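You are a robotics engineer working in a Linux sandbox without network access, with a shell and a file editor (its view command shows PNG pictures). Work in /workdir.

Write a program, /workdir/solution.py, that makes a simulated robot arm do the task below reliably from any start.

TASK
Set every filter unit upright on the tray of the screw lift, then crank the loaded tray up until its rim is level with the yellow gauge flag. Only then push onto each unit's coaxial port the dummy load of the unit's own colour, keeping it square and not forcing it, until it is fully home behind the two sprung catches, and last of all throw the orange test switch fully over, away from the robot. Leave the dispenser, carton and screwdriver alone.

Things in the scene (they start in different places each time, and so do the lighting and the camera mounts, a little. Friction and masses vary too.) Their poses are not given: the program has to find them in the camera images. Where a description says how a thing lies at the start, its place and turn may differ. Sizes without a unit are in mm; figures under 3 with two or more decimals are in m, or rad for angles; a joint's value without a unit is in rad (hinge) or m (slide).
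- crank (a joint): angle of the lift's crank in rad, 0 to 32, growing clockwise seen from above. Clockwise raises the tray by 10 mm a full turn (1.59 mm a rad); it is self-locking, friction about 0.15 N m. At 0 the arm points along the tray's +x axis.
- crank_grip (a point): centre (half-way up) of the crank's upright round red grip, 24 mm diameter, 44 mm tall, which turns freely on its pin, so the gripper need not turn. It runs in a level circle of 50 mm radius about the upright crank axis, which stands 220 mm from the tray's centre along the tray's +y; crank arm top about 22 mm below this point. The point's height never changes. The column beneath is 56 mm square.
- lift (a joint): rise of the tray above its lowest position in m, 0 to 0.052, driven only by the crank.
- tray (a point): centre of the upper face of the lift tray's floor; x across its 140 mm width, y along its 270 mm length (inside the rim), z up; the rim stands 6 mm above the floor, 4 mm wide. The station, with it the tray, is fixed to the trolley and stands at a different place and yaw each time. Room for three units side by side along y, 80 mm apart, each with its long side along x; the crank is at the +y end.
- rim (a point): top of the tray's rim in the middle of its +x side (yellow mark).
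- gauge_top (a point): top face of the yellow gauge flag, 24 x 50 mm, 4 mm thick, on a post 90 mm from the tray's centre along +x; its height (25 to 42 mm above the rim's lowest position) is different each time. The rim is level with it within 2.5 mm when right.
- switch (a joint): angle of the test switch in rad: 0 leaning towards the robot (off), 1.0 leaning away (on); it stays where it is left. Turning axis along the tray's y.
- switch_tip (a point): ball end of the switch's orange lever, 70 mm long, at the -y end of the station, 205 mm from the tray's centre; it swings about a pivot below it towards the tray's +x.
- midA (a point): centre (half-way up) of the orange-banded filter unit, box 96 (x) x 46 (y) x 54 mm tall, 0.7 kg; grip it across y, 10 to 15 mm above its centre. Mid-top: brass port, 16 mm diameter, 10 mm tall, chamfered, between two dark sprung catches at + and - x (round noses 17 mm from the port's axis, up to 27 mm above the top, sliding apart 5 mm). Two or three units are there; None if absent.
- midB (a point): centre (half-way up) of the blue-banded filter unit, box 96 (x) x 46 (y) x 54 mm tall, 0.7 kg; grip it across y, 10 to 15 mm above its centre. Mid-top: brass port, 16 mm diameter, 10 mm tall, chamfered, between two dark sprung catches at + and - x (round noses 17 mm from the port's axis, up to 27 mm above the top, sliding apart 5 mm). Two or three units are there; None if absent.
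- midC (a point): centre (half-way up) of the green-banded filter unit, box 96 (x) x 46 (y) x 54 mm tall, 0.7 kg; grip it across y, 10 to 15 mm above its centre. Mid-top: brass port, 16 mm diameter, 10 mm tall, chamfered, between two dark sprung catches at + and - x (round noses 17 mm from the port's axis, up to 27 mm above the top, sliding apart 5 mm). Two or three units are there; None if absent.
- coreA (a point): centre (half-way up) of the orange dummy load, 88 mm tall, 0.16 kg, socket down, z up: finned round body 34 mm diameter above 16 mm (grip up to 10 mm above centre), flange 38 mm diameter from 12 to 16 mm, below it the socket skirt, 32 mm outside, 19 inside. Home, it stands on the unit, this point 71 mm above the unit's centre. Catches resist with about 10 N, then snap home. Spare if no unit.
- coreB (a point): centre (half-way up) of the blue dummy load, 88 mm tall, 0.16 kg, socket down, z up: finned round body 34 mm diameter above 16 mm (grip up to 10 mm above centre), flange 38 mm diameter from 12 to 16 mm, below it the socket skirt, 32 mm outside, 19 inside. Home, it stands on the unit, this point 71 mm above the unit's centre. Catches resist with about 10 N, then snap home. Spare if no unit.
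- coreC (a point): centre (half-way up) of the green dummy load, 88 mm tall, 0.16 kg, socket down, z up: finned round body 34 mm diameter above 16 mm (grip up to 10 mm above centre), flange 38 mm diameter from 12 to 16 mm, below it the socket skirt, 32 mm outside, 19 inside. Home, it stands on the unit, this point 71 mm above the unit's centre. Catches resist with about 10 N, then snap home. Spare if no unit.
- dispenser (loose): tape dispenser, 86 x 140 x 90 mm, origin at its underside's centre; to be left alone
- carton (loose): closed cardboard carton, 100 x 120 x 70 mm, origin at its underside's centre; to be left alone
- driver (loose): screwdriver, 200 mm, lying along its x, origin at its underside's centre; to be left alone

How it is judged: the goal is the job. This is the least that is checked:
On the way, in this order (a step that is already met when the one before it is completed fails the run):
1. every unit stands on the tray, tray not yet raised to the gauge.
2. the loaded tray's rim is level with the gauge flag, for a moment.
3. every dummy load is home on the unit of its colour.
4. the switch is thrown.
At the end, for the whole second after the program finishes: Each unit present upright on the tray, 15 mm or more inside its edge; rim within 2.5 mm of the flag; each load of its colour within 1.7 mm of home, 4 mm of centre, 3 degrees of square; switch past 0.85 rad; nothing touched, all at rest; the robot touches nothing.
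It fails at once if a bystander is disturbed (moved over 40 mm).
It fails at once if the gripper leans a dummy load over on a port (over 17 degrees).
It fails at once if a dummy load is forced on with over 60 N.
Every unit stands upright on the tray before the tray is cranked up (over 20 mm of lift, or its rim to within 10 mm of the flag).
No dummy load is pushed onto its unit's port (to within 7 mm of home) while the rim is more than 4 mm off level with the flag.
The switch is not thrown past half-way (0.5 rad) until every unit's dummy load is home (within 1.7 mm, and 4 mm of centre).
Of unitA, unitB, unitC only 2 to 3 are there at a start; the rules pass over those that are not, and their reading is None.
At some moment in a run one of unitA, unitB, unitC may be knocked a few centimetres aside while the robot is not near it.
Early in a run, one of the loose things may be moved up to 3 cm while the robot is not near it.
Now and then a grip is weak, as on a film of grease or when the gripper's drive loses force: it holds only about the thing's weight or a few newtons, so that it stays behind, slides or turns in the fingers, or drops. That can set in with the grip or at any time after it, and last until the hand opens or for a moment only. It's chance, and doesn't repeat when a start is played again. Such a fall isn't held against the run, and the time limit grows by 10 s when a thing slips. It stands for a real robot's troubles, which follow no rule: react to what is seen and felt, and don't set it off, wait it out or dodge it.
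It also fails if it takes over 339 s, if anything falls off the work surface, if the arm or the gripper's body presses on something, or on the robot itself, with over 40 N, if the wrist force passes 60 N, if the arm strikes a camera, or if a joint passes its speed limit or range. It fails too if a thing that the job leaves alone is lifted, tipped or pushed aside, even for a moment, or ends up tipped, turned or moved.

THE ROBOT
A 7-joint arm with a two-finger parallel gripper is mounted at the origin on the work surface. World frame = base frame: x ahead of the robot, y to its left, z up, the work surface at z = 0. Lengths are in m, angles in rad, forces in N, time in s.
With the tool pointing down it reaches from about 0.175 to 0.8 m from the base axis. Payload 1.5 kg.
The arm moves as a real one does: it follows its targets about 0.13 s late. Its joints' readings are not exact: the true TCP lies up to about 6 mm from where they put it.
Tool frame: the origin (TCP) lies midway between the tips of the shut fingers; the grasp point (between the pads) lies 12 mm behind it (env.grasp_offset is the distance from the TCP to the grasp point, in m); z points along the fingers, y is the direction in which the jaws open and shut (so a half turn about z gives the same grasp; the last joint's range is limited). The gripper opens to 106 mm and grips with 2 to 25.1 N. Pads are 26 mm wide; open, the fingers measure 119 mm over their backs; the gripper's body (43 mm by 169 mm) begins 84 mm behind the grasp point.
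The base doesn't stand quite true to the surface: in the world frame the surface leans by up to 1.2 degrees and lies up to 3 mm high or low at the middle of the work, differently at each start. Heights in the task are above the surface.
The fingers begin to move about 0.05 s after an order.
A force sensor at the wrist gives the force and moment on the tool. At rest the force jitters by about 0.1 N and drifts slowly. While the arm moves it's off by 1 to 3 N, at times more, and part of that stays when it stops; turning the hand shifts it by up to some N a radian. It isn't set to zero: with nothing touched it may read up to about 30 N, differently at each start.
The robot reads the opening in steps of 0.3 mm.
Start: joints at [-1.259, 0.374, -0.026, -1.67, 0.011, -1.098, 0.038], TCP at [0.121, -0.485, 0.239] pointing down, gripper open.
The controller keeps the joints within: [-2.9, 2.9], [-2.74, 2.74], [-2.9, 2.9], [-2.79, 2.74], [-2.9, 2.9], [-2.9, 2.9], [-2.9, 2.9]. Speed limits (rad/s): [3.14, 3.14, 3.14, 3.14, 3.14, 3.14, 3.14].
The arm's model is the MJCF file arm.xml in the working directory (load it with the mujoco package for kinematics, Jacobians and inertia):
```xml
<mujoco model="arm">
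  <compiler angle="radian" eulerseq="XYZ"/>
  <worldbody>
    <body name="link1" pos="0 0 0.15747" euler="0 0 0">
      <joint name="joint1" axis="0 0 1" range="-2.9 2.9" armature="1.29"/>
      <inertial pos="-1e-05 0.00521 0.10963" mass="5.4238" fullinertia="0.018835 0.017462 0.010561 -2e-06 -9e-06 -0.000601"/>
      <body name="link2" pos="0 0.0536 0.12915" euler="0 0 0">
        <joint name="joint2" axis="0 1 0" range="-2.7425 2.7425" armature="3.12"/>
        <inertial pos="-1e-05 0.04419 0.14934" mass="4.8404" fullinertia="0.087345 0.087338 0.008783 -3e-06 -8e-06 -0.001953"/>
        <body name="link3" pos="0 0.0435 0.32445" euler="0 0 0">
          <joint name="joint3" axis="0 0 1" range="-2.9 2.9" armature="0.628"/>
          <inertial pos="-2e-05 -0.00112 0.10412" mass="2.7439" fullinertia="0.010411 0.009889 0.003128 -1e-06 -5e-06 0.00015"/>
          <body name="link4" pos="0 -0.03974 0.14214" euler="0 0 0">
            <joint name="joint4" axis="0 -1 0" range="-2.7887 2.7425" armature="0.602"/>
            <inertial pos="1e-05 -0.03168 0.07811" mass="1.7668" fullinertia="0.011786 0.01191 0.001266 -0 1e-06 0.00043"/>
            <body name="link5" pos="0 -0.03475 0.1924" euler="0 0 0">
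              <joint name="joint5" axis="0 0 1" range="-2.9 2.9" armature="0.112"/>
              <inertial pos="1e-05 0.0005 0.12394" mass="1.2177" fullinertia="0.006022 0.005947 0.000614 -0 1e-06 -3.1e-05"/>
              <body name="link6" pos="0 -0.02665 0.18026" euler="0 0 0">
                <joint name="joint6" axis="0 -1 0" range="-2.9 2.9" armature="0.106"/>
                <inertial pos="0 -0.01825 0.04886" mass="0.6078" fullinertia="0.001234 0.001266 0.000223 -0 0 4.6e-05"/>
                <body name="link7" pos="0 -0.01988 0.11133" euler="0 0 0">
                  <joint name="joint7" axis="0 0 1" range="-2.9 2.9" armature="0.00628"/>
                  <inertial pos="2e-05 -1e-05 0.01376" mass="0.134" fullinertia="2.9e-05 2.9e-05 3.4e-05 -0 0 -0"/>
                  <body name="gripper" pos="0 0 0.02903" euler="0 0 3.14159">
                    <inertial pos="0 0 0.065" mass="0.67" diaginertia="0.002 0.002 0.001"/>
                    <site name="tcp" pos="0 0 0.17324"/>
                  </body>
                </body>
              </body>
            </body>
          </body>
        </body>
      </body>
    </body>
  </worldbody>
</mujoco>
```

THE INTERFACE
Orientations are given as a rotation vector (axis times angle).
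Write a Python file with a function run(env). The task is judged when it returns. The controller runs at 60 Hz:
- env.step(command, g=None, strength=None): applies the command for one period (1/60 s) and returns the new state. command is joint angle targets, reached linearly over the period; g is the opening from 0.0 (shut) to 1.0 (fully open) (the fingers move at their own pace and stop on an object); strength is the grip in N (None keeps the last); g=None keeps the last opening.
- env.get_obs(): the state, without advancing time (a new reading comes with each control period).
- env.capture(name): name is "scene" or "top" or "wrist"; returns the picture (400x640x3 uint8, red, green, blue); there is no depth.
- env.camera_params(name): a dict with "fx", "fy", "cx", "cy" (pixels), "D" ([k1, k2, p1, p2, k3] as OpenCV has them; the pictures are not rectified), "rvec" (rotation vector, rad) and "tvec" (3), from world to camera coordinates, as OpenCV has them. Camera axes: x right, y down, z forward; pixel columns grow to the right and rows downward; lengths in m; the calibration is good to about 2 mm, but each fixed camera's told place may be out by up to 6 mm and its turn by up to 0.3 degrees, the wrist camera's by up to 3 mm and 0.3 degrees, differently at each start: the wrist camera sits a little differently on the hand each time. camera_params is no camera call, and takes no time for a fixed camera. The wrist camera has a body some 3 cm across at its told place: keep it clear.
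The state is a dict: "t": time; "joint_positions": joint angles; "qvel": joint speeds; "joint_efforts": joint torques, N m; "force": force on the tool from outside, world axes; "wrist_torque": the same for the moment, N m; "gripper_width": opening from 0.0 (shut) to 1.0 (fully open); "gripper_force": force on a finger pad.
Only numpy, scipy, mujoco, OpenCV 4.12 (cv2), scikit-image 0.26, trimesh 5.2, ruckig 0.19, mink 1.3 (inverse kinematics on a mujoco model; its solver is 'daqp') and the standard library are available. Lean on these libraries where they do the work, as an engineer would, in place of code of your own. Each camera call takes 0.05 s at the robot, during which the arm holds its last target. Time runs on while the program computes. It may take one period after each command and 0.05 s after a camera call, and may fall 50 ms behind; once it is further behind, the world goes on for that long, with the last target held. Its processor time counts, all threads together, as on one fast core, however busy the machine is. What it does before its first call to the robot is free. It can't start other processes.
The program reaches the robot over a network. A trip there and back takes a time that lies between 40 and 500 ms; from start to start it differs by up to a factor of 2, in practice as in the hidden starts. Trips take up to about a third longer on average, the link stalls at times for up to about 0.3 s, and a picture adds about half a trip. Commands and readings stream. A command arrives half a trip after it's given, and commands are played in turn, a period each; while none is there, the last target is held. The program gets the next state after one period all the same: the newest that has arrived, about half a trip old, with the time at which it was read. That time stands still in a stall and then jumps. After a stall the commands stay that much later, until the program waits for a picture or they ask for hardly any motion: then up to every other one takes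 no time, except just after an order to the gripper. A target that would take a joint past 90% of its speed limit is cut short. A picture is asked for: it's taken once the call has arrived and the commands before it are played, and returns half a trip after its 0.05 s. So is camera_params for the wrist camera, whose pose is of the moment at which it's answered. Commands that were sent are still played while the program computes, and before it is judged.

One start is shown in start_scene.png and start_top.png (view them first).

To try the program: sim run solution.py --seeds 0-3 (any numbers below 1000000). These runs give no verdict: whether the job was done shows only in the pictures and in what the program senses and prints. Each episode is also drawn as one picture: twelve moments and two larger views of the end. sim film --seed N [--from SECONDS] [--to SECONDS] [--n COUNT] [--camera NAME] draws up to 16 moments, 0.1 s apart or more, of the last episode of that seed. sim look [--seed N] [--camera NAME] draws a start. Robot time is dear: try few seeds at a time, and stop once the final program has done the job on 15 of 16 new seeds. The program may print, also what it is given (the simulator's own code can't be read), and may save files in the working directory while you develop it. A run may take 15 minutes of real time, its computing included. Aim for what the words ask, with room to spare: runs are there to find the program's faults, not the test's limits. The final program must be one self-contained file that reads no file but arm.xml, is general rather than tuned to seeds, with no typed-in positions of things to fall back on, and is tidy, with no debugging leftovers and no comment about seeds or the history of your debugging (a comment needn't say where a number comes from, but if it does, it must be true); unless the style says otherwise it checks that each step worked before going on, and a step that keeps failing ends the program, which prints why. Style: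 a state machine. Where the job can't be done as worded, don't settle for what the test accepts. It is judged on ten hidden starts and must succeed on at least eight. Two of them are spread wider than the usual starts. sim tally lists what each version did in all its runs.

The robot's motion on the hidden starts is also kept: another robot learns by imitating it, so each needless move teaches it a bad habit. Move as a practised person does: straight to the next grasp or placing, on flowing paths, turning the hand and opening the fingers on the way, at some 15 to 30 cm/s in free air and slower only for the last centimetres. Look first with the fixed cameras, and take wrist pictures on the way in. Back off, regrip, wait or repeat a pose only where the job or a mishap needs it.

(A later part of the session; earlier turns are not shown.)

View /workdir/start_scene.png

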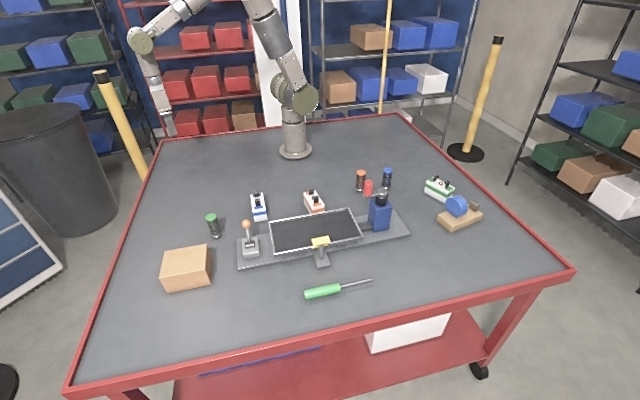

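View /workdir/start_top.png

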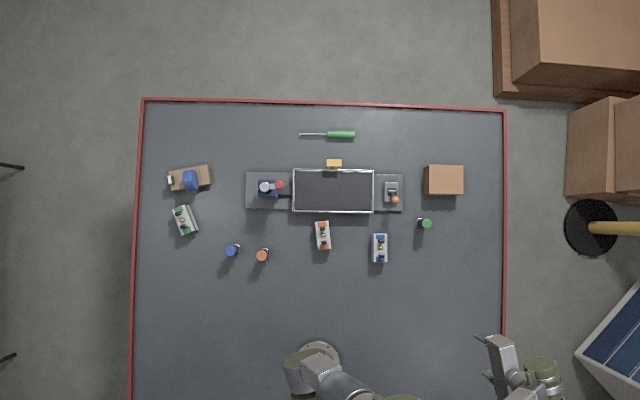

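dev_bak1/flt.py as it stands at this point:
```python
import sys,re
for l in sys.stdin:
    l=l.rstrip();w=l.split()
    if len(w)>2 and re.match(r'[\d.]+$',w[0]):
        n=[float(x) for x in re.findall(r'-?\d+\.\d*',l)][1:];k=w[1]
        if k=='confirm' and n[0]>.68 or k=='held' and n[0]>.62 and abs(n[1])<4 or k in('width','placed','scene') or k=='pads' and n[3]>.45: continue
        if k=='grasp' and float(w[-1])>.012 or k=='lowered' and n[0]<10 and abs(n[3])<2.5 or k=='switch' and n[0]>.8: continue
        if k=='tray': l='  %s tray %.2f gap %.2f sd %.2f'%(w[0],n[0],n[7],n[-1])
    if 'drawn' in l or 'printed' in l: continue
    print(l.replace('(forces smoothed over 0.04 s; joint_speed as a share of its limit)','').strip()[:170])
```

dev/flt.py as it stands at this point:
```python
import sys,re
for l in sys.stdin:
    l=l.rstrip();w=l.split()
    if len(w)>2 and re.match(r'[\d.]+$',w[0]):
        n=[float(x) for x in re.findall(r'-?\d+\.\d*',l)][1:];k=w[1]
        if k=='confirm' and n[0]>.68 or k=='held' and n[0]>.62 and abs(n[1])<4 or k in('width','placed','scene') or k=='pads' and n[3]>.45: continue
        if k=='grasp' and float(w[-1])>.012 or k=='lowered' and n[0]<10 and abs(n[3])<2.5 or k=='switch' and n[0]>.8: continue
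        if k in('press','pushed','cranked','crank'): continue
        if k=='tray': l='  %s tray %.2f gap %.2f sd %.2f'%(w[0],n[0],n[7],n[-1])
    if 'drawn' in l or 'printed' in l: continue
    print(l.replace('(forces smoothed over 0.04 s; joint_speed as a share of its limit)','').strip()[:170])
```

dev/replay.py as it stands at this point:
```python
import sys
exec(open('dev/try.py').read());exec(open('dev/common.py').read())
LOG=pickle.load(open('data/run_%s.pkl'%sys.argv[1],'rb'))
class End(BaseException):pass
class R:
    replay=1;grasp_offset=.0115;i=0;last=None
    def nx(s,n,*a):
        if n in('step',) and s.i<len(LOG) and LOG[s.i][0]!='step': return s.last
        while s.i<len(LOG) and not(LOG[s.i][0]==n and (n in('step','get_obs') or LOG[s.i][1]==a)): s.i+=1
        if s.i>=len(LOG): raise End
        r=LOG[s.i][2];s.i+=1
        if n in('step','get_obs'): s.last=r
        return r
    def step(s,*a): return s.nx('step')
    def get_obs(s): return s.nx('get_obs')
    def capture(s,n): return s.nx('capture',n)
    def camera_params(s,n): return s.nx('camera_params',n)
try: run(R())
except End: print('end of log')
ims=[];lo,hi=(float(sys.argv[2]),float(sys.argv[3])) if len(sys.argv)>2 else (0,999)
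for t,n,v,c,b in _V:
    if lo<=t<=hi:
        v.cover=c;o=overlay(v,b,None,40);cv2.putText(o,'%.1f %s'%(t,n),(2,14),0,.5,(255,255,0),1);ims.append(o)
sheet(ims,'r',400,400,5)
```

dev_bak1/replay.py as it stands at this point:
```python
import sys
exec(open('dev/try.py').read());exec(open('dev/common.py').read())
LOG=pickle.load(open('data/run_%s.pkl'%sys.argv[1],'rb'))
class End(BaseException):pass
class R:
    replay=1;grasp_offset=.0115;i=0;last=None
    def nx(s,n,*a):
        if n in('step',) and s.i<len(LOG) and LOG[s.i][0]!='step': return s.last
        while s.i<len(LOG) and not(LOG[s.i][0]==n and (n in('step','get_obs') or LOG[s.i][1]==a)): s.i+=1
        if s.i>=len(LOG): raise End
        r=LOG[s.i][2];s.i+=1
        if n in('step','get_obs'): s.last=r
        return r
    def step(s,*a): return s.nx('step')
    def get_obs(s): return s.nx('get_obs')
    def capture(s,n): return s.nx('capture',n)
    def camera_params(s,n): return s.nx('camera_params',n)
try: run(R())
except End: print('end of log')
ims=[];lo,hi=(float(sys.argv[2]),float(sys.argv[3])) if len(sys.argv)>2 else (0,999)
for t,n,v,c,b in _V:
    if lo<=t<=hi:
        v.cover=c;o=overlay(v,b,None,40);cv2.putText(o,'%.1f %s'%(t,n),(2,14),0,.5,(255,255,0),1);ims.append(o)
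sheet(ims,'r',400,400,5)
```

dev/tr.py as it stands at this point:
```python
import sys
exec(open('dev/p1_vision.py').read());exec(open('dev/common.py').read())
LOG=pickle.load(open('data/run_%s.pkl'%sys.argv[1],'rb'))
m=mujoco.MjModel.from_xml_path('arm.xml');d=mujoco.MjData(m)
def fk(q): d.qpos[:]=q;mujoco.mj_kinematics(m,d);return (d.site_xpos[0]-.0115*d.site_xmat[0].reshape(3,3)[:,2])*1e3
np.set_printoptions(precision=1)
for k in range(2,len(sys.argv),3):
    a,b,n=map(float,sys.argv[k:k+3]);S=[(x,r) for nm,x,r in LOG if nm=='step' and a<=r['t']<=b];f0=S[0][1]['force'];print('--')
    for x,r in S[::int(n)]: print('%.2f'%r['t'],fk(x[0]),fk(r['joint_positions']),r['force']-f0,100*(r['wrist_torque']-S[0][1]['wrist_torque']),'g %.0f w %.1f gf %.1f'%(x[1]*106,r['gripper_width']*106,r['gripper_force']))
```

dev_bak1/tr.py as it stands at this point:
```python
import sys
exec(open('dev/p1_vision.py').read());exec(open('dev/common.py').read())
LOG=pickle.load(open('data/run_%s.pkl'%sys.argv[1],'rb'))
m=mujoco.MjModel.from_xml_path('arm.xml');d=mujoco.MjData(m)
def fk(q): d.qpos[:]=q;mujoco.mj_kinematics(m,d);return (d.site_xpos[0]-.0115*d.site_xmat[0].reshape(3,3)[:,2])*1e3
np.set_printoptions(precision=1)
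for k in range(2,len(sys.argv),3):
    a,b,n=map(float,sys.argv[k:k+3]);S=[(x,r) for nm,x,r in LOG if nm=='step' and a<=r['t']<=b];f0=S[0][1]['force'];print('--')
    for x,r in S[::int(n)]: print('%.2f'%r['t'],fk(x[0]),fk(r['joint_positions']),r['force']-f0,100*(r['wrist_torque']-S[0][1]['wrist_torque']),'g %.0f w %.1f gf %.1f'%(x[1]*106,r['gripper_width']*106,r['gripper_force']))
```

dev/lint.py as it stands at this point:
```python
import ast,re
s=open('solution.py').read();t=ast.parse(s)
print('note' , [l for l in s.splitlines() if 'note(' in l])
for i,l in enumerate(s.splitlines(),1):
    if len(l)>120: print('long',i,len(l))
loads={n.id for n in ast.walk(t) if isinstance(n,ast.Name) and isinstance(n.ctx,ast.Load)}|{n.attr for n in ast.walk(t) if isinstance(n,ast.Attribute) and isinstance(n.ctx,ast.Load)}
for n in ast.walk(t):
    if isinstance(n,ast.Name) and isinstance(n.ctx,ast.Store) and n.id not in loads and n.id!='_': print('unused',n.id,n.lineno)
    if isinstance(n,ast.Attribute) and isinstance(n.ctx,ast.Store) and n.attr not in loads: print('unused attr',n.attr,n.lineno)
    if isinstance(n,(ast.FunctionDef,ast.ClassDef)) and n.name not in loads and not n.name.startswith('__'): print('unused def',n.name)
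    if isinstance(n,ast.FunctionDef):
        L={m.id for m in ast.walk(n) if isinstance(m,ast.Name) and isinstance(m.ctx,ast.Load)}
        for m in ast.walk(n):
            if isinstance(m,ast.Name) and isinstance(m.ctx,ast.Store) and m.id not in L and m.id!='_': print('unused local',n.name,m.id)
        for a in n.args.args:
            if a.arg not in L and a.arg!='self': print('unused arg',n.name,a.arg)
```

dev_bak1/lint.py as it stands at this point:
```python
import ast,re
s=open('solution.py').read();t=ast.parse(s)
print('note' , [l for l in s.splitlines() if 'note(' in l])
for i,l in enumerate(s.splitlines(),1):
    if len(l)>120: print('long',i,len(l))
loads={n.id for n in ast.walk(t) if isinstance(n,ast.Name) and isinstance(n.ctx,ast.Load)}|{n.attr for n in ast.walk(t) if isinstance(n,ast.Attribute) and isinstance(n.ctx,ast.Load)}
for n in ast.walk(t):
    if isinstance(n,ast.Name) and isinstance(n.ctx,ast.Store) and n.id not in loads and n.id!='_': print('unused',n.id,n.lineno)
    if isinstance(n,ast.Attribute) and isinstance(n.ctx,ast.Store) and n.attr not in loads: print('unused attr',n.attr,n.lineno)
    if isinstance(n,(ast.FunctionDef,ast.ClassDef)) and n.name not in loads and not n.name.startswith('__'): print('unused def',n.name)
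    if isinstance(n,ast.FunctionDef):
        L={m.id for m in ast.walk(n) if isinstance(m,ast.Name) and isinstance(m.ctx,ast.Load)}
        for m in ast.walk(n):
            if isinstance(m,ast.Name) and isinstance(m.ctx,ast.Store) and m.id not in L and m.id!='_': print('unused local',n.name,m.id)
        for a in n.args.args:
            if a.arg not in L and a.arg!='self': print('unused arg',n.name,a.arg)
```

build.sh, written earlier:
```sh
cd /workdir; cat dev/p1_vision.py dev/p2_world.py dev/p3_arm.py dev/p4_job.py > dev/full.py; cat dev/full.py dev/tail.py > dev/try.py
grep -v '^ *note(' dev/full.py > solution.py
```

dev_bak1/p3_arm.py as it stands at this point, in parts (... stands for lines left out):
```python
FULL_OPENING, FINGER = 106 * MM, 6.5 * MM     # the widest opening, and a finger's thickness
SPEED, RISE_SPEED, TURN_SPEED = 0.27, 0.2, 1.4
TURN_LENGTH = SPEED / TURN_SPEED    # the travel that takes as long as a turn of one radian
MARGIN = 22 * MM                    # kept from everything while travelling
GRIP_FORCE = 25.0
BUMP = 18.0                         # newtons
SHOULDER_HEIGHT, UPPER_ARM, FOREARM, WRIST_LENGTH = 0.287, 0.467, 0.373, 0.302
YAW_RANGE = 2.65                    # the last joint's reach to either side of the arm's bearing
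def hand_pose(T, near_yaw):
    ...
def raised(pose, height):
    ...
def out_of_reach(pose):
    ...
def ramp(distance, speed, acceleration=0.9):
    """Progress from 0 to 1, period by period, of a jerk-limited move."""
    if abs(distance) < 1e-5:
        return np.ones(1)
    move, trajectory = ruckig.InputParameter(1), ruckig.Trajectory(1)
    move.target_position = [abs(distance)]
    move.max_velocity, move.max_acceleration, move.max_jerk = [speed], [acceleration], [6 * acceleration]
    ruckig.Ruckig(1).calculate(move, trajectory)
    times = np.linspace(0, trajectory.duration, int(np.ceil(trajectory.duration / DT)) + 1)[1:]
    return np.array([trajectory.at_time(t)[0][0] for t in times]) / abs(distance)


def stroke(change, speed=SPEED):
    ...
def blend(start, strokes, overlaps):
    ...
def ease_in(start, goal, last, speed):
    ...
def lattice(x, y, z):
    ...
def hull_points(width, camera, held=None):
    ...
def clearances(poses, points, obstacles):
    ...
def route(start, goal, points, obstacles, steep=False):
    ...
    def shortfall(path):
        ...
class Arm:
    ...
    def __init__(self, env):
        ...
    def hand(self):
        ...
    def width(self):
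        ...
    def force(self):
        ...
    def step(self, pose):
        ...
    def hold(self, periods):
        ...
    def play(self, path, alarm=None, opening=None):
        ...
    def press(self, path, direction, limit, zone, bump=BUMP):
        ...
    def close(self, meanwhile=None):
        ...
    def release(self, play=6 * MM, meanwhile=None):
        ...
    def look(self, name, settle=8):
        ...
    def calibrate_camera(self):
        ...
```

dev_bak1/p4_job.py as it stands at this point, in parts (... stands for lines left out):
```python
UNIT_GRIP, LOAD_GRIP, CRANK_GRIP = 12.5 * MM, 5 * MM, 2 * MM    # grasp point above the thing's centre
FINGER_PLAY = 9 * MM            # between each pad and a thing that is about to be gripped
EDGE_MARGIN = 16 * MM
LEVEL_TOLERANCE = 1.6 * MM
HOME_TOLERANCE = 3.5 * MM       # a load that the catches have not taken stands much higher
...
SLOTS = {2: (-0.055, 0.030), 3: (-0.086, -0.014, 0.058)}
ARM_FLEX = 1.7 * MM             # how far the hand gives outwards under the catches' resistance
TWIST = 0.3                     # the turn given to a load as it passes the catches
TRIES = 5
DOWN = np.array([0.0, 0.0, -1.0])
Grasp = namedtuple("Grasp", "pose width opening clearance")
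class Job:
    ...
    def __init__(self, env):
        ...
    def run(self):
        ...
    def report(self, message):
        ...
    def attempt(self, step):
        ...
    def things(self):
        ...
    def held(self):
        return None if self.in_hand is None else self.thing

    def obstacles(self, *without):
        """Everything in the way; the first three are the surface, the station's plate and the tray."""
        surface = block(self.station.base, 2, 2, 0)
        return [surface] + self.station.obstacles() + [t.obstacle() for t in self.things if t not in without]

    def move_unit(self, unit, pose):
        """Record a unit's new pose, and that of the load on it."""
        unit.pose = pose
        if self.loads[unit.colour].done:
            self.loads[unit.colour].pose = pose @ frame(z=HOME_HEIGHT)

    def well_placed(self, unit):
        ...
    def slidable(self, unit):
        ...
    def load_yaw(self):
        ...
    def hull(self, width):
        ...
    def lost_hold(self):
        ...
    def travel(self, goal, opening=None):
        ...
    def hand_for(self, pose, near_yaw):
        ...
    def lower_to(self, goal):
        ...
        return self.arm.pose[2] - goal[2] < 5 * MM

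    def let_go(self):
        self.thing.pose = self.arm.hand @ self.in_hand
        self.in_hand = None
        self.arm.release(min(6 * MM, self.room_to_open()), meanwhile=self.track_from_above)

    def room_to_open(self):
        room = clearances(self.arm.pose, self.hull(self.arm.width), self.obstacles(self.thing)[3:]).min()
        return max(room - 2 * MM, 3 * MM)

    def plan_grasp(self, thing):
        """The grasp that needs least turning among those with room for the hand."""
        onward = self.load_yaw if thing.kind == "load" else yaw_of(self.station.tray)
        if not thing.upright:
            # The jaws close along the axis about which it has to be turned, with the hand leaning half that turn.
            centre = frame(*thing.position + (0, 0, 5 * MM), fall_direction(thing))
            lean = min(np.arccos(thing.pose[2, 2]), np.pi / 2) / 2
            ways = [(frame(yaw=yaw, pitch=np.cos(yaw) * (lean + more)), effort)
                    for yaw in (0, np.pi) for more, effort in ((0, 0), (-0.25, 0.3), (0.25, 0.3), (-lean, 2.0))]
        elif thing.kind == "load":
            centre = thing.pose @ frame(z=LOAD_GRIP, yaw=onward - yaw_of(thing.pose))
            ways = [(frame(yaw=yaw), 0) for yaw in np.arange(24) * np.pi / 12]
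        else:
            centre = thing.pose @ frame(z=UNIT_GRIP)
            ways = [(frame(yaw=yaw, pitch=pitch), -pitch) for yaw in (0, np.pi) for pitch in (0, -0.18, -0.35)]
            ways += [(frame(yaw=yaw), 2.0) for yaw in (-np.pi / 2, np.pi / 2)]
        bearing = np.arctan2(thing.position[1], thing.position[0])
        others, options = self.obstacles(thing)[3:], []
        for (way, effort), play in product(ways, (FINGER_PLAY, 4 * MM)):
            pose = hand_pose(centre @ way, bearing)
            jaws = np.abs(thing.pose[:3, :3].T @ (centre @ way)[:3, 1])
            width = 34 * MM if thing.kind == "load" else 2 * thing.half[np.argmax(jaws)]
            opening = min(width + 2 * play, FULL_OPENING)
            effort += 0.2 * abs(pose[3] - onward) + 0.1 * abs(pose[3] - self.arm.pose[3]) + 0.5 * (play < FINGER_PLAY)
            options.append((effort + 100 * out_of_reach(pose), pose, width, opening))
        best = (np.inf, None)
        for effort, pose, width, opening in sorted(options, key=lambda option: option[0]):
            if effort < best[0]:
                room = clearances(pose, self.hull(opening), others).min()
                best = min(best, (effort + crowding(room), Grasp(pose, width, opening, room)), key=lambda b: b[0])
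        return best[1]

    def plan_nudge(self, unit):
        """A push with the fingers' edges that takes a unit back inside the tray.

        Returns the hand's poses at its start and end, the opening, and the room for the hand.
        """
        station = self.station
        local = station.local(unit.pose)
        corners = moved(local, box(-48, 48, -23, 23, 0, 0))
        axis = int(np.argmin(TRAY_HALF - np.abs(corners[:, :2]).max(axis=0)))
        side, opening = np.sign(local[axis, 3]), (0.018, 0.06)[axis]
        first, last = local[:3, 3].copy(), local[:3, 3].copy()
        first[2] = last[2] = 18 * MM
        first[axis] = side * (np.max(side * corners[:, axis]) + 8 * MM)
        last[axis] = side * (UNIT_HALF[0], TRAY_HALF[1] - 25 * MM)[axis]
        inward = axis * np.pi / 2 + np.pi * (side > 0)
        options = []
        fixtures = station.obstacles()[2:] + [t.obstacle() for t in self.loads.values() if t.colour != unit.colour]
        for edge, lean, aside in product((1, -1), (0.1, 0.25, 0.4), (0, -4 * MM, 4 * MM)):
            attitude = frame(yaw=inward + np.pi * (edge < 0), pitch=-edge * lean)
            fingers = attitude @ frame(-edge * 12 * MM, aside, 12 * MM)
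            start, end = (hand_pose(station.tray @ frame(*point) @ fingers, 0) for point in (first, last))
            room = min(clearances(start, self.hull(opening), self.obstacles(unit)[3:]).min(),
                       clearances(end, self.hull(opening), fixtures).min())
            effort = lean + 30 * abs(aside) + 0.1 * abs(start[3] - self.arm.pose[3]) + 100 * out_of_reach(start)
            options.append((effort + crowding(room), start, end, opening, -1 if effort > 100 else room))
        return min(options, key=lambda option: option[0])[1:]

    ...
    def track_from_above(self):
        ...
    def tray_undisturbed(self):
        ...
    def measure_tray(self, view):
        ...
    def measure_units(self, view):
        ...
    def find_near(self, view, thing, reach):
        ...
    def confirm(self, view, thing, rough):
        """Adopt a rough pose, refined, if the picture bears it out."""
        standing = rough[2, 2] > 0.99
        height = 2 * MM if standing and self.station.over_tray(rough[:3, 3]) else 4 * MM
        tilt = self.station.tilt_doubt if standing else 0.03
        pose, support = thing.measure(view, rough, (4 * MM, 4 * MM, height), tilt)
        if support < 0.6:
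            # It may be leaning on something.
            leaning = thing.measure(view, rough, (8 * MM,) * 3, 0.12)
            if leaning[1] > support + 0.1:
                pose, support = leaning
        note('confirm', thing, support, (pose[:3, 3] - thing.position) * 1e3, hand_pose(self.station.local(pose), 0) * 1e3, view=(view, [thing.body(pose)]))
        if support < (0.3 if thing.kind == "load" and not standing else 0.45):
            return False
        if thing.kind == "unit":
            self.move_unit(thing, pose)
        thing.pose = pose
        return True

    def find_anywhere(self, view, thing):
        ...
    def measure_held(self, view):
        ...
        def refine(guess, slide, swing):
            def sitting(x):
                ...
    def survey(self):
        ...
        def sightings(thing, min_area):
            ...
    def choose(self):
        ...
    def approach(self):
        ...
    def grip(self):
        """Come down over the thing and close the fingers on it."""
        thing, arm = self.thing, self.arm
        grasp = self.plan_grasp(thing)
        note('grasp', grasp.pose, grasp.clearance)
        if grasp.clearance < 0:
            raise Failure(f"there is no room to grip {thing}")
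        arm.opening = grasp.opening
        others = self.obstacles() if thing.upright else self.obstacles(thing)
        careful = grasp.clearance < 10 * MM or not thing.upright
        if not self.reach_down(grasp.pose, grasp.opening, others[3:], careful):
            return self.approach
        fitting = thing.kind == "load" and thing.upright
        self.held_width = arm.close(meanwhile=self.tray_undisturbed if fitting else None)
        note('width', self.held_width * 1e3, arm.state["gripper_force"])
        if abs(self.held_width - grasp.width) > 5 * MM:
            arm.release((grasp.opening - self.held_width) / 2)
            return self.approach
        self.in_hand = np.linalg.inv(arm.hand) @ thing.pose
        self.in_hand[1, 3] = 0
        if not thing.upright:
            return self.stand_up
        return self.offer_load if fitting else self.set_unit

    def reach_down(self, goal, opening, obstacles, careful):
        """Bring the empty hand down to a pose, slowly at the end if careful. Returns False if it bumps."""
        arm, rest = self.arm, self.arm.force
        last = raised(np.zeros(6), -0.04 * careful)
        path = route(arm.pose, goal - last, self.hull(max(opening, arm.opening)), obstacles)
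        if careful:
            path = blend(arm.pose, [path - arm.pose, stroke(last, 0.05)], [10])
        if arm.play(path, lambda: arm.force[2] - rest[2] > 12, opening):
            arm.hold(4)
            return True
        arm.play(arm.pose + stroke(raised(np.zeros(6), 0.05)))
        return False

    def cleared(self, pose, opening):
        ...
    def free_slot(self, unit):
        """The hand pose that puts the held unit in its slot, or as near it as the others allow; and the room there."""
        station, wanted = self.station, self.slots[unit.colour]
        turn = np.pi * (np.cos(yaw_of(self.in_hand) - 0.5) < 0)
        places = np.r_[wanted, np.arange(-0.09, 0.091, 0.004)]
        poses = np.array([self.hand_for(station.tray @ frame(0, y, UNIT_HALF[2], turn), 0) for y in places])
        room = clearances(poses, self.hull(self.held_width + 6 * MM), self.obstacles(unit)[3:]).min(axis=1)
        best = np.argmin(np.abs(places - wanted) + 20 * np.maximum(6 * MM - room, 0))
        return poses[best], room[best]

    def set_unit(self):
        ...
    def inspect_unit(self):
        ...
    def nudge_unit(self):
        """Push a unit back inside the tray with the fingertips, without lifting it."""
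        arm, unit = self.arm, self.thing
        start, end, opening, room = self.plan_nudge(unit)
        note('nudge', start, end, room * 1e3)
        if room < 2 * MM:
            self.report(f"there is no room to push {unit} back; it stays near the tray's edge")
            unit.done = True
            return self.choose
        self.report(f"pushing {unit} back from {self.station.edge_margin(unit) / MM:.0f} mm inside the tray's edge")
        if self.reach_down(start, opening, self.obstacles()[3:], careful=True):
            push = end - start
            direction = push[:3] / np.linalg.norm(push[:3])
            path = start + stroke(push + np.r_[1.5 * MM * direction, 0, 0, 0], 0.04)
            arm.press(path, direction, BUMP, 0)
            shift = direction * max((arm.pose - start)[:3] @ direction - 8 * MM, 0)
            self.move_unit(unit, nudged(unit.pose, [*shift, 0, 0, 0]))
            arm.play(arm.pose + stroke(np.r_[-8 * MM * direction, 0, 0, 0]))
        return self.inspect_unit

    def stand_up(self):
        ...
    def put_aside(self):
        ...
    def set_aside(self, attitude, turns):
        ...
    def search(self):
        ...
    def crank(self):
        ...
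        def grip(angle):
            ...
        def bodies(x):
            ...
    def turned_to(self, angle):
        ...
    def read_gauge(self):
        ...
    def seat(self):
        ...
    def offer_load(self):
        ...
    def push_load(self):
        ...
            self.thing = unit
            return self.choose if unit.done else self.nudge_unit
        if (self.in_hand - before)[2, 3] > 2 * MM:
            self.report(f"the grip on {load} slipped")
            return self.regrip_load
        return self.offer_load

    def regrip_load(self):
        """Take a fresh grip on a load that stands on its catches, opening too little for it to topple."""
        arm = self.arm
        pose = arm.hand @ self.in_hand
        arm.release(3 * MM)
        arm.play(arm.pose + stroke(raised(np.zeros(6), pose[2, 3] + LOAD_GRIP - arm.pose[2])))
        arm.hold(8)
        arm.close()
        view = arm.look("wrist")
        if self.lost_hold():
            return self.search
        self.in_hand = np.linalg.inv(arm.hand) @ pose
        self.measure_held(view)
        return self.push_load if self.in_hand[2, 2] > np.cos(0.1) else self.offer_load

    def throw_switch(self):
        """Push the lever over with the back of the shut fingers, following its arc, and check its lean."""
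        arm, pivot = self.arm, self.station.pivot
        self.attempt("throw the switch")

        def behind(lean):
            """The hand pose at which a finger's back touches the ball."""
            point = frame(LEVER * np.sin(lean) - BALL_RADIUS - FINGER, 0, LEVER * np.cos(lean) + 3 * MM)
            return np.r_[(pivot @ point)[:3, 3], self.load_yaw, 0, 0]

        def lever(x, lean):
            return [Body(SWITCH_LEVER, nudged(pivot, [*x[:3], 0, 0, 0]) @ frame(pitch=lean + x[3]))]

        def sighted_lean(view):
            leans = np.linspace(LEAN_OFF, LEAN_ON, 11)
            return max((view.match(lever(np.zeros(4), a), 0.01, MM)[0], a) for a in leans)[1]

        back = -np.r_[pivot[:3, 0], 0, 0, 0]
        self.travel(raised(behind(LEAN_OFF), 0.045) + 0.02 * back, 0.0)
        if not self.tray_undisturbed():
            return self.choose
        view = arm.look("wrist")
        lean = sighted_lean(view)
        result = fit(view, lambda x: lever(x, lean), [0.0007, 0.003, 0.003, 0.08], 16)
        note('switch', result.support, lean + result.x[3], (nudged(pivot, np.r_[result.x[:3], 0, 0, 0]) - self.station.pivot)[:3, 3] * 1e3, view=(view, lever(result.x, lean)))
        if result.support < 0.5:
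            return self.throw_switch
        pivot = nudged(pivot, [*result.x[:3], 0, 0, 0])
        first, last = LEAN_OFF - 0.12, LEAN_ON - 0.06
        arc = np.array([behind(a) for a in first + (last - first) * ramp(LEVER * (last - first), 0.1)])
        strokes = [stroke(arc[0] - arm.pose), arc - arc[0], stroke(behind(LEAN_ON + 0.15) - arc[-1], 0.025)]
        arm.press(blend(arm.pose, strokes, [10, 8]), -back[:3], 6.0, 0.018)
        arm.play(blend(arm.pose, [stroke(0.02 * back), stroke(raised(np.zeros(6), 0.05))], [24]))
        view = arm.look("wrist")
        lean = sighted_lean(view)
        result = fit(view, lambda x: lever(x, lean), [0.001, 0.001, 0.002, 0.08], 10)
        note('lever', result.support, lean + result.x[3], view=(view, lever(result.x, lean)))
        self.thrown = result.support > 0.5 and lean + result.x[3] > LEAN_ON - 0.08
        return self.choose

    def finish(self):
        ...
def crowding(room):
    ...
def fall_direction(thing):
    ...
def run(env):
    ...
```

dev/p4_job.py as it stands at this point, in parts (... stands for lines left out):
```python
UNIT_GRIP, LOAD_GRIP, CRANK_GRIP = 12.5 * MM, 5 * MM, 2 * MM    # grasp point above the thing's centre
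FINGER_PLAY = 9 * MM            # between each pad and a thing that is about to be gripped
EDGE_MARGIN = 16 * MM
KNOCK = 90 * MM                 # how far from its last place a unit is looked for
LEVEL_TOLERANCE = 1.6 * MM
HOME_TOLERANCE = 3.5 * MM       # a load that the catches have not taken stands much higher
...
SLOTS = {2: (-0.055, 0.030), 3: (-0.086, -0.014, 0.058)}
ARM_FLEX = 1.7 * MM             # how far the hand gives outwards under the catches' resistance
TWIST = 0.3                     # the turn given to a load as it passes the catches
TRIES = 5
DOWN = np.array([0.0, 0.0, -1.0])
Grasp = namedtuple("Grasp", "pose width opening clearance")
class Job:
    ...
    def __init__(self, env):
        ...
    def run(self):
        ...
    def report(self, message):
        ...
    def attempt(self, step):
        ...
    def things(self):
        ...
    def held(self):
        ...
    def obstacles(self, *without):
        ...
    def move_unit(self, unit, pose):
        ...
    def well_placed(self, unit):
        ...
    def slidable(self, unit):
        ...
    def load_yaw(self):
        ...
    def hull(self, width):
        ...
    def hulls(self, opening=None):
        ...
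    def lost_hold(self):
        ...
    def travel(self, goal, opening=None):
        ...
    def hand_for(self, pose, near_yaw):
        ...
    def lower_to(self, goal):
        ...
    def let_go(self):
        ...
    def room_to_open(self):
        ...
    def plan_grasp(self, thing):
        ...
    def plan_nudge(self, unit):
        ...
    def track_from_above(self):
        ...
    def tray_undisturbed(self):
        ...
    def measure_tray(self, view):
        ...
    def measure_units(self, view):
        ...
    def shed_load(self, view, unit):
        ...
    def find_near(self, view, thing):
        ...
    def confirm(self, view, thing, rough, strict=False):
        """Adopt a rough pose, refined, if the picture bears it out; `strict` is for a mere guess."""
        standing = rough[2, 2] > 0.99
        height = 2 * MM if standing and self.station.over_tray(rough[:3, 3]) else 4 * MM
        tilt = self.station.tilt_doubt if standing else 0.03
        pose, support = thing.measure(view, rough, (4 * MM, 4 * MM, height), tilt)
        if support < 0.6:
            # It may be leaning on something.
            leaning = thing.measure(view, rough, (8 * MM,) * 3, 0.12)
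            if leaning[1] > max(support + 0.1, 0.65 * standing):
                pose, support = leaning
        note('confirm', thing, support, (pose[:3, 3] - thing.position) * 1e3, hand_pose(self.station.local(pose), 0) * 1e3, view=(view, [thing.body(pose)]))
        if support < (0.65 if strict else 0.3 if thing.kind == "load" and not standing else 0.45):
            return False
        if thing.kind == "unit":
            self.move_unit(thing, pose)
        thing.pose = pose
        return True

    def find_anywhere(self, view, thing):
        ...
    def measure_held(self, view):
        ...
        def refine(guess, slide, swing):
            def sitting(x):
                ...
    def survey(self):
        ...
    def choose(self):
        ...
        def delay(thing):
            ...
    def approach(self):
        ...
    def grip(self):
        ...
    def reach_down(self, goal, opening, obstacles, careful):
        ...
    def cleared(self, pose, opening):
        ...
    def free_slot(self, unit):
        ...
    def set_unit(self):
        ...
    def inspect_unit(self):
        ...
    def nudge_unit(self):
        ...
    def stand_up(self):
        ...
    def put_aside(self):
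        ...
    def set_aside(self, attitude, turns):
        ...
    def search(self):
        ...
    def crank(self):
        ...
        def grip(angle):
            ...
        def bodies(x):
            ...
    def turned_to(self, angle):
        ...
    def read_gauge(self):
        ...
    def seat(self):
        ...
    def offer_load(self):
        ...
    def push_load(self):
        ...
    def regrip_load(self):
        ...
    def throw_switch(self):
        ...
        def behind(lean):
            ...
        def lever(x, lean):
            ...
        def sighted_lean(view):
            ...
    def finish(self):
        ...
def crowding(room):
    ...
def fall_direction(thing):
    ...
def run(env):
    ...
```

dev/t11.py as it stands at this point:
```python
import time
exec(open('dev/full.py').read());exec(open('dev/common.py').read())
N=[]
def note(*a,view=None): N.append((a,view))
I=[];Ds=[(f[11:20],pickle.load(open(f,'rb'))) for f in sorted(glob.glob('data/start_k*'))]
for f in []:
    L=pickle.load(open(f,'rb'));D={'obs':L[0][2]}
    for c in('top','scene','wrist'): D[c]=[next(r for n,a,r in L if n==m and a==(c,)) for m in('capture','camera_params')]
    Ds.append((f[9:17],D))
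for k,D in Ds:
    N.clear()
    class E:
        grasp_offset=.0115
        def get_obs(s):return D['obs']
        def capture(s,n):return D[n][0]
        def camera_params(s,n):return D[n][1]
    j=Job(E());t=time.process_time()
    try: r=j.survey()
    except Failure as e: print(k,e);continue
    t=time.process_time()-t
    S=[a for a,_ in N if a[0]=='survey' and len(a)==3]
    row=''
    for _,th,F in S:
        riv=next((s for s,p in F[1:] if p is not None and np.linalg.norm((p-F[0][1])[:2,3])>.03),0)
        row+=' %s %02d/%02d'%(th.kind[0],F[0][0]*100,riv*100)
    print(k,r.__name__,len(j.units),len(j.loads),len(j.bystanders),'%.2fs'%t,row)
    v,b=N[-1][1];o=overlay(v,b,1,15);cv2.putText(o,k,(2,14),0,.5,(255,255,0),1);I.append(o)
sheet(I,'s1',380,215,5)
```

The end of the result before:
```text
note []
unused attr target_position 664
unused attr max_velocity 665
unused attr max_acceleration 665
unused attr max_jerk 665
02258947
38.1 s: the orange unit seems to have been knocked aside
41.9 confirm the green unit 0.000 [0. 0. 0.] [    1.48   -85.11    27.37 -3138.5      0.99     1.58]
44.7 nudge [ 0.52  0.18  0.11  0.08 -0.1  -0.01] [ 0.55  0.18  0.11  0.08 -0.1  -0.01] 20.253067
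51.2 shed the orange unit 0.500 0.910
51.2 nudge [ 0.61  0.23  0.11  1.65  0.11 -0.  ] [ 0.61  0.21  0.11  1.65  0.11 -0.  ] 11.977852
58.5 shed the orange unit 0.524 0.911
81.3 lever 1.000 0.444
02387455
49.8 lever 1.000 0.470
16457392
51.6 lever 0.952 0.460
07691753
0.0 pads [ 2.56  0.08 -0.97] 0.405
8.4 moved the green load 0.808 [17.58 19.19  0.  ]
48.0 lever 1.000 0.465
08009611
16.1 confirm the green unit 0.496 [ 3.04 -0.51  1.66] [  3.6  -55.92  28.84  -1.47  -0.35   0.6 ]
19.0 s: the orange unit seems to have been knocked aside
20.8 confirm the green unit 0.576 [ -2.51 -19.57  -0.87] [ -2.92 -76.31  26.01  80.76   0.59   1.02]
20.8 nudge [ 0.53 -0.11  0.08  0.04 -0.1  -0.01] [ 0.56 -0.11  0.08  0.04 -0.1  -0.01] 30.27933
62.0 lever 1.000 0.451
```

```bash
cd /workdir && cat dev/f1.py; cat dev/try.py dev/f1.py > dev/fault.py; sim run dev/fault.py --seeds 0,1,3 | python dev/flt.py | grep -v -E "tray [01]|lever"
```

```text
_F.update({'06684124':[(2,85,110,.5,25),(7,110,130,.37,25)],'01966361':[(3,150,175,.3,25),(6,200,900,0,2)],'06095766':[(1,10,900,0,3),(6,70,90,.37,25)]})
seed 0: ran (101.87 s, 3.51 s of it while the program computed)
peaks : {'wrist_N': 20.52, 'joint_speed': 0.8}
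14.0 FAULT 0.500 25
14.8 s: looking for the orange unit
16.4 anywhere the orange unit 0.692 [ 0.5   0.07  0.05  1.42  1.56 -2.15]
49.7 FAULT 0.370 25
50.2 s: the crank slipped from the fingers
51.3 strayed the orange unit 0.673 [-19.29   5.84   0.  ]
51.3 s: the orange unit seems to have been knocked aside
53.2 grasp [ 0.61  0.02  0.1  -0.06  0.    0.01] 0.006325338
73.7 s: the flag stands +0.1 mm above the rim
76.4 s: the blue load stands -1.6 mm above home
85.1 s: the orange load stands -2.2 mm above home
94.8 s: the green load stands -1.6 mm above home
100.2 s: done; the switch is over and the units stand 21 mm or more inside the tray's edge
log 06684124
weak [[14.39  0.   53.02]
[50.02  0.   38.76]]
seed 1: ran (73.29 s, 2.53 s of it while the program computed)
peaks : {'wrist_N': 12.21, 'joint_speed': 0.54}
22.6 FAULT 0.300 25
23.2 s: the crank slipped from the fingers
39.4 s: the flag stands +0.1 mm above the rim
42.1 s: the orange load stands -2.2 mm above home
45.8 strayed the blue unit 0.477 [-24.83  37.85  -0.  ]
45.8 s: the blue unit seems to have been knocked aside
49.6 FAULT 0 2
51.5 s: the blue load stands +11.6 mm above home
51.5 s: the grip on the blue load slipped
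53.2 held 0.809 [ -10.25   -0.73  -10.25 1466.72  -35.2  -305.77]
55.0 held 0.681 [ -10.43   -0.72  -10.57 1467.19  -36.86 -305.01]
58.4 held 0.629 [ -10.52   -0.54  -10.71 1467.64  -38.94 -302.8 ]
58.4 s: the blue load stands -4.9 mm above home
58.7 nudge [ 0.54 -0.02  0.11  0.11 -0.09 -0.  ] [ 0.57 -0.02  0.11  0.11 -0.09 -0.  ] 16.790346
58.7 s: pushing the blue unit back from -1 mm inside the tray's edge
66.2 shed the blue unit 0.301 0.839
71.6 s: done; the switch is over and the units stand 17 mm or more inside the tray's edge
log 01966361
weak [[23.07  0.   31.63]
[36.48 14.   33.8 ]
[46.27 17.35 33.49]
[49.73  1.32 33.8 ]]
seed 3: ran (49.17 s, 2.22 s of it while the program computed)
peaks : {'wrist_N': 50.44, 'joint_speed': 0.76}
5.7 FAULT 0 3
40.5 strayed the blue unit 0.559 [-4.71 27.38  0.  ]
40.5 s: the blue unit seems to have been knocked aside
40.5 strayed the green unit 0.600 [-15.03  35.16   0.  ]
40.5 s: the green unit seems to have been knocked aside
41.8 FAULT 0.370 25
42.6 s: looking for the orange load
43.5 anywhere the orange load 0.747 [ 0.49 -0.18  0.02  0.17  1.55 -1.34]
43.5 confirm the orange load 0.486 [ 37.07 191.38 -21.87] [ -126.98  -141.01   -59.48 -1552.83  1555.68 -3023.33]
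45.2 confirm the orange load 0.410 [-2.36  2.36 -5.56] [ -129.39  -138.62   -65.   -1769.98  1555.16  3065.62]
45.2 grasp [ 0.48 -0.18  0.02 -1.67 -0.54  0.  ] 0.010144778
dir/dev/fault.py", line 1015, in travel
path = route(self.arm.pose, goal, self.hulls(opening), self.obstacles(self.held), steep=bool(self.held))
File "/workdir/dev/fault.py", line 770, in route
up, down = (stroke(raised(np.zeros(6), dz), RISE_SPEED) for dz in (height - start[2], goal[2] - height))
^^^^^^^^
File "/workdir/dev/fault.py", line 770, in <genexpr>
up, down = (stroke(raised(np.zeros(6), dz), RISE_SPEED) for dz in (height - start[2], goal[2] - height))
~~~~~~^^^^^^^^^^^^^^^^^^^^^^^^^^^^^^^^^^^^^
File "/workdir/dev/fault.py", line 676, in stroke
return ramp(length, speed)[:, None] * change
~~~~^^^^^^^^^^^^^^^
File "/workdir/dev/fault.py", line 668, in ramp
ruckig.Ruckig(1).calculate(move, trajectory)
~~~~~~~~~~~~~~~~~~~~~~~~~~^^^^^^^^^^^^^^^^^^
ruckig.RuckigError:
[ruckig] error in step 1, dof: 0 input:
inp.current_position = [0]
inp.current_velocity = [0]
inp.current_acceleration = [0]
inp.target_position = [0.05000000000000003]
inp.target_velocity = [0]
inp.target_acceleration = [0]
inp.max_velocity = [0.2]
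inp.max_acceleration = [0.9]
inp.max_jerk = [5.4]
inp.max_position = [inf]
inp.min_position = [-inf]


log 06095766
weak [[42.17  0.   39.07]]
3 run
```

```bash
cd /workdir && python - <<'EOF'
import pickle,numpy as np
np.set_printoptions(precision=2,suppress=True)
for k in('06095766','06684124'):
    L=pickle.load(open('/workdir/data/run_%s.pkl'%k,'rb'))
    S=[r for n,a,r in L if n=='step'];t=np.array([r['t'] for r in S]);F=np.array([r['force'] for r in S]);d=np.linalg.norm(F-F[0],axis=1)
    for i in np.argsort(-d)[:30:6]: print(t[i].round(1),(F[i]-F[0]).round(1))
    V=np.abs([r['qvel'] for r in S])
    for i in np.argsort(-V.max(1))[:30:10]: print('v',t[i].round(1),V[i])
EOF
python dev/replay.py 06095766 41 49 2>&1 | cut -c1-160 | grep -E "^ *([4-9]|1[0-5]|4[2-9])\.[0-9] "; python dev/tr.py 06095766 45 49.2 10 | cut -c1-110
```

View /workdir/pics/r.png

```text
47.3 [-17.7   9.7  45.8]
47.2 [-17.2   9.6  44.9]
47.2 [-16.4   9.4  43.2]
47.1 [-15.9   8.9  41.8]
47.4 [-12.6   5.6  34. ]
v 45.9 [0.76 0.43 0.18 0.41 1.97 0.26 2.38]
v 45.8 [0.7  0.27 0.13 0.48 1.81 0.49 2.15]
v 45.7 [0.5  0.12 0.04 0.4  1.3  0.52 1.52]
65.0 [-21.9 -11.6   7.9]
65.1 [-21.8  -8.8   8. ]
65.1 [-21.4  -8.6   7.5]
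64.9 [-17.3 -13.1   5.9]
67.0 [-17.7 -10.8   7.6]
v 29.5 [1.42 0.49 0.69 0.27 1.77 0.03 2.5 ]
v 29.4 [1.6  0.29 0.86 0.36 1.81 0.35 2.48]
v 29.3 [1.42 0.03 0.63 0.52 1.85 0.64 2.44]
  4.7 confirm the green unit 0.919 [ 1.08 -2.1  -5.22] [-155.   -112.88  -25.38   66.6   -12.54    4.09]
  4.7 grasp [ 0.45 -0.16  0.03  0.09 -0.01  0.  ] 0.08193703
  6.6 width 45.889 24.977
  8.4 held 0.849 [  0.77  -0.19 -12.01   3.49  -5.09  -1.55]
  8.4 tray 0.994 [609.74 -39.96  47.33  19.72 -19.23  -2.73] 31.720 [1.89 2.32 0.76 0.51]
  9.6 press 7.077 3.547
  9.6 lowered 0.000 [ 0.26 -0.03 -1.42]
  9.8 placed [  0.22 -86.03  25.57  -0.22   0.42  -0.05]
 12.3 confirm the blue unit 0.902 [ 1.29  2.33 -3.98] [-185.6   230.74  -20.11  455.08   -0.17    0.57]
 12.3 grasp [ 0.42  0.19  0.04  0.47 -0.02 -0.01] 0.034685247
 13.5 width 45.889 24.995
 15.8 held 0.828 [ -0.31  -0.16 -12.53  -0.17   3.79   1.16]
 15.8 confirm the green unit 0.848 [ 1.42 -0.16  0.42] [  1.65 -86.23  25.97  -4.44  -1.21   2.11]
 15.8 tray 1.000 [609.5  -39.86  47.04  18.96 -18.94   0.48] 32.204 [0.99 1.43 0.63 0.41]
 42.6 s: looking for the orange load
 43.5 anywhere the orange load 0.747 [ 0.49 -0.18  0.02  0.17  1.55 -1.34]
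 43.5 confirm the orange load 0.486 [ 37.07 191.38 -21.87] [ -126.98  -141.01   -59.48 -1552.83  1555.68 -3023.33]
 45.2 confirm the orange load 0.410 [-2.36  2.36 -5.56] [ -129.39  -138.62   -65.   -1769.98  1555.16  3065.62]
 45.2 grasp [ 0.48 -0.18  0.02 -1.67 -0.54  0.  ] 0.010144778
--
45.27 [ 485.7 -183.1  121. ] [ 486.1 -183.   121.5] [0. 0. 0.] [0. 0. 0.] g 52 w 52.1 gf 0.0
45.43 [ 485.6 -182.9  117.5] [ 486.  -182.9  121.3] [-0.4  0.1  0.2] [ 0.4 -0.  -0.1] g 52 w 52.1 gf 0.0
45.60 [ 485.1 -182.2  100.5] [ 485.6 -184.9  119.3] [-0.8 -0.4  1.1] [-1.8 -0.2 -0.9] g 52 w 52.1 gf 0.0
45.77 [ 484.2 -181.3   76. ] [ 484.8 -186.   107.1] [ 0.3 -1.8  1.5] [5.  0.5 0.7] g 52 w 52.1 gf 0.0
45.93 [ 483.5 -180.8   58.9] [ 483.7 -183.5   84. ] [-1.2 -0.4  0.7] [18.   0.8  1.7] g 52 w 52.1 gf 0.0
46.11 [ 483.3 -180.7   52.7] [ 484.1 -178.4   61.2] [-1.1  1.4 -1.6] [31.   1.1  4.1] g 52 w 52.1 gf 0.0
46.27 [ 483.3 -180.7   44.5] [ 485.  -178.5   53. ] [-0.5  0.2 -0.2] [30.8  0.2  2.9] g 52 w 52.1 gf 0.0
46.43 [ 483.3 -180.7   36.2] [ 484.2 -180.4   47. ] [-0.5 -0.5 -0.1] [29.   2.3  4.5] g 52 w 52.1 gf 0.0
46.61 [ 483.3 -180.7   28. ] [ 483.8 -180.9   38.6] [-0.1 -1.1  0.9] [25.3 -8.4 -5.4] g 52 w 52.1 gf 0.0
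46.77 [ 483.3 -180.7   19.7] [ 483.1 -183.7   32.2] [-0.7 -4.1  5.1] [ 11.3 -31.6 -26.9] g 52 w 52.1 gf 0.0
46.94 [ 483.3 -180.7   15.4] [ 482.5 -183.4   24.6] [-6.8  1.2 18.4] [-18.5 -22.8 -30. ] g 52 w 52.1 gf 7.6
47.11 [ 483.3 -180.7   15.4] [ 482.8 -183.7   24.1] [-16.8   9.1  42.1] [-37.8 -47.5 -51.2] g 52 w 51.8 gf 17.
47.27 [ 483.3 -180.7   19.6] [ 482.9 -183.7   24. ] [-18.   10.   45.3] [-40.2 -46.8 -54.7] g 52 w 51.8 gf 19.
47.43 [ 483.3 -180.7   40.4] [ 482.8 -183.8   24.3] [-12.3   5.1  31.6] [-53.6 -25.3 -45.9] g 52 w 51.8 gf 15.
47.61 [ 483.3 -180.7   61.3] [ 480.9 -179.7   31.7] [-1.8 -2.1 -1.1] [ 29.7  10.1 -12.6] g 52 w 52.1 gf 0.0
47.77 [ 483.3 -180.7   65.4] [ 482.5 -179.2   52.9] [ 0.1 -0.2 -0.4] [29.4  2.4  4.3] g 52 w 52.1 gf 0.0
```

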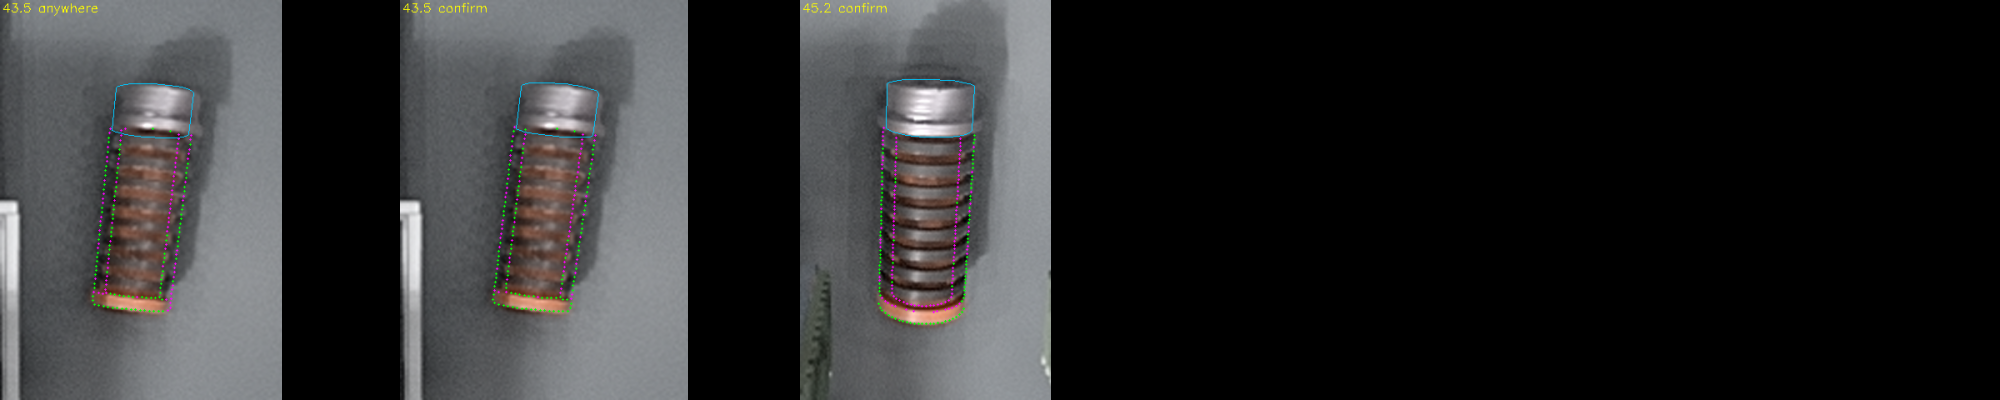

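```bash
cd /workdir && cat > dev/e25.py <<'EOF'
exec(open('dev/ed.py').read())
sub('p3_arm.py',
("""    move.max_velocity, move.max_acceleration, move.max_jerk = [speed], [acceleration], [6 * acceleration]
    ruckig.Ruckig(1).calculate(move, trajectory)
""","""    move.max_velocity, move.max_acceleration, move.max_jerk = [speed], [acceleration], [6 * acceleration]
    try:
        ruckig.Ruckig(1).calculate(move, trajectory)
    except ruckig.RuckigError:          # rounding can leave it without a solution where two kinds of profile meet
        return ramp(distance, 0.99 * speed, 0.98 * acceleration)
"""))
sub('p4_job.py',
('''        """Everything in the way; the first three are the surface, the station's plate and the tray."""
''','''        """Everything in the way: the surface, the station's plate, the tray, and all that stands on them."""
'''),
("    def move_unit(self",'''    def obstacles_around(self, point, *without):
        """What is in the way of the hand at work at a point, leaving out the levels beneath that point."""
        _, plate, tray, *others = self.obstacles(*without)
        if self.station.over_tray(point):
            return others
        return [tray, *others] if self.station.over_plate(point) else [plate, tray, *others]

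    def move_unit(self'''),
("self.hull(self.arm.width), self.obstacles(self.thing)[3:]).min()","self.hull(self.arm.width), others).min()"),
("    def room_to_open(self):\n","    def room_to_open(self):\n        others = self.obstacles_around(self.thing.position, self.thing)\n"),
("others, options = self.obstacles(thing)[3:], []","others, options = self.obstacles_around(thing.position, thing), []"),
("self.hull(opening), self.obstacles(unit)[3:]).min(),","self.hull(opening), others).min(),"),
("        fixtures = station.obstacles()[2:]","        others = self.obstacles_around(unit.position, unit)\n        fixtures = station.obstacles()[2:]"),
("""        others = self.obstacles() if thing.upright else self.obstacles(thing)
        careful = grasp.clearance < 10 * MM or not thing.upright
        if not self.reach_down(grasp.pose, grasp.opening, others[3:], careful):
""","""        others = self.obstacles_around(thing.position, None if thing.upright else thing)
        creep = 0.025 if not thing.upright else 0.05 if grasp.clearance < 10 * MM else None
        if not self.reach_down(grasp.pose, grasp.opening, others, creep):
"""),
('''obstacles, careful):
        """Bring the empty hand down to a pose, slowly at the end if careful. Returns False if it bumps."""''',
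'''obstacles, creep):
        """Bring the empty hand down to a pose, ending at the speed `creep` if given. Returns False if it bumps."""'''),
("-0.04 * careful)","-0.04 if creep else 0.0)"),
("        if careful:\n","        if creep:\n"),("stroke(last, 0.05)]","stroke(last, creep)]"),
("rest[2] > 12, opening)","rest[2] > 10, opening)"),
("        room = clearances(poses, self.hull(self.held_width + 6 * MM), self.obstacles(unit)[3:]).min(axis=1)",
 "        others = self.obstacles_around(station.tray[:3, 3], unit)\n        room = clearances(poses, self.hull(self.held_width + 6 * MM), others).min(axis=1)"),
("self.obstacles()[3:], careful=True)","self.obstacles_around(unit.position), 0.05)"),
("height = 2 * MM if standing and self.station.over_tray(rough[:3, 3]) else 4 * MM","height = 2 * MM if not standing or self.station.over_tray(rough[:3, 3]) else 4 * MM"),
("if leaning[1] > max(support + 0.1, 0.65 * standing):","if leaning[1] > max(support + 0.1, 0.65 if standing else 0.5):"))
rep('p4_job.py','    def regrip_load(self):','    def throw_switch','''    def regrip_load(self):
        """Take a fresh grip on a load that stands on its catches."""
        arm = self.arm
        # With the jaws across the catches, the barely opened pads and the catches together keep it upright.
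        crosswise = arm.pose.copy()
        crosswise[3] = self.load_yaw + np.pi / 2
        arm.play(arm.pose + stroke(crosswise - arm.pose, 0.2))
        arm.hold(10)
        pose = arm.hand @ self.in_hand
        arm.release(1.5 * MM)
        arm.play(arm.pose + stroke(raised(np.zeros(6), pose[2, 3] + LOAD_GRIP - arm.pose[2])))
        arm.hold(8)
        arm.close()
        view = arm.look("wrist")
        if self.lost_hold():
            return self.search
        self.in_hand = np.linalg.inv(arm.hand) @ pose
        self.measure_held(view)
        return self.push_load if self.in_hand[2, 2] > np.cos(0.1) else self.offer_load

''')
EOF
python dev/e25.py; sh dev/build.sh; python dev/lint.py; grep -n "\[3:\]" dev/p4_job.py;  python dev/replay.py 06095766 41 49 2>&1 | cut -c1-160 | grep -E "^ *(4[2-9])\.[0-9] "; cp data/old/* data/; python - <<'EOF'
src=open('/workdir/dev/t11.py').read();exec(src[:src.index('for k,D in Ds:')])
print(len(ramp(0.05000000000000003,.2)))
R=[]
for k,D in Ds:
    class E:
        grasp_offset=.0115
        def get_obs(s):return D['obs']
        def capture(s,n):return D[n][0]
        def camera_params(s,n):return D[n][1]
    j=Job(E());j.survey()
    u=min(j.plan_grasp(t).clearance for t in j.units.values());j.station.turn_to(j.station.angle+24)
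    for t in j.units.values(): t.pose=j.station.tray@frame(0,j.slots[t.colour],.027)
    R.append((u*1e3,1e3*min(j.plan_grasp(j.loads[c]).clearance for c in j.units)))
print(np.sort(R,0)[:10].T)
EOF
```

```text
note []
unused attr target_position 664
unused attr max_velocity 665
unused attr max_acceleration 665
unused attr max_jerk 665
 42.6 s: looking for the orange load
 43.5 anywhere the orange load 0.747 [ 0.49 -0.18  0.02  0.17  1.55 -1.34]
 43.5 confirm the orange load 0.486 [ 37.21 191.52 -22.35] [ -126.85  -140.87   -59.96 -1707.53  1558.22  3121.54]
 45.2 confirm the orange load 0.387 [-2.84  0.78 -2.2 ] [ -129.71  -140.04   -62.12 -1747.49  1553.39  3104.08]
 45.2 grasp [ 0.48 -0.18  0.02 -1.69  0.    0.  ] 0.0043322146
41
[[ 9.11 12.4  13.48 15.25 16.31 18.04 19.5  20.41 21.5  21.5 ]
 [10.   10.36 13.31 13.6  14.42 14.49 15.   16.75 18.06 18.09]]
```

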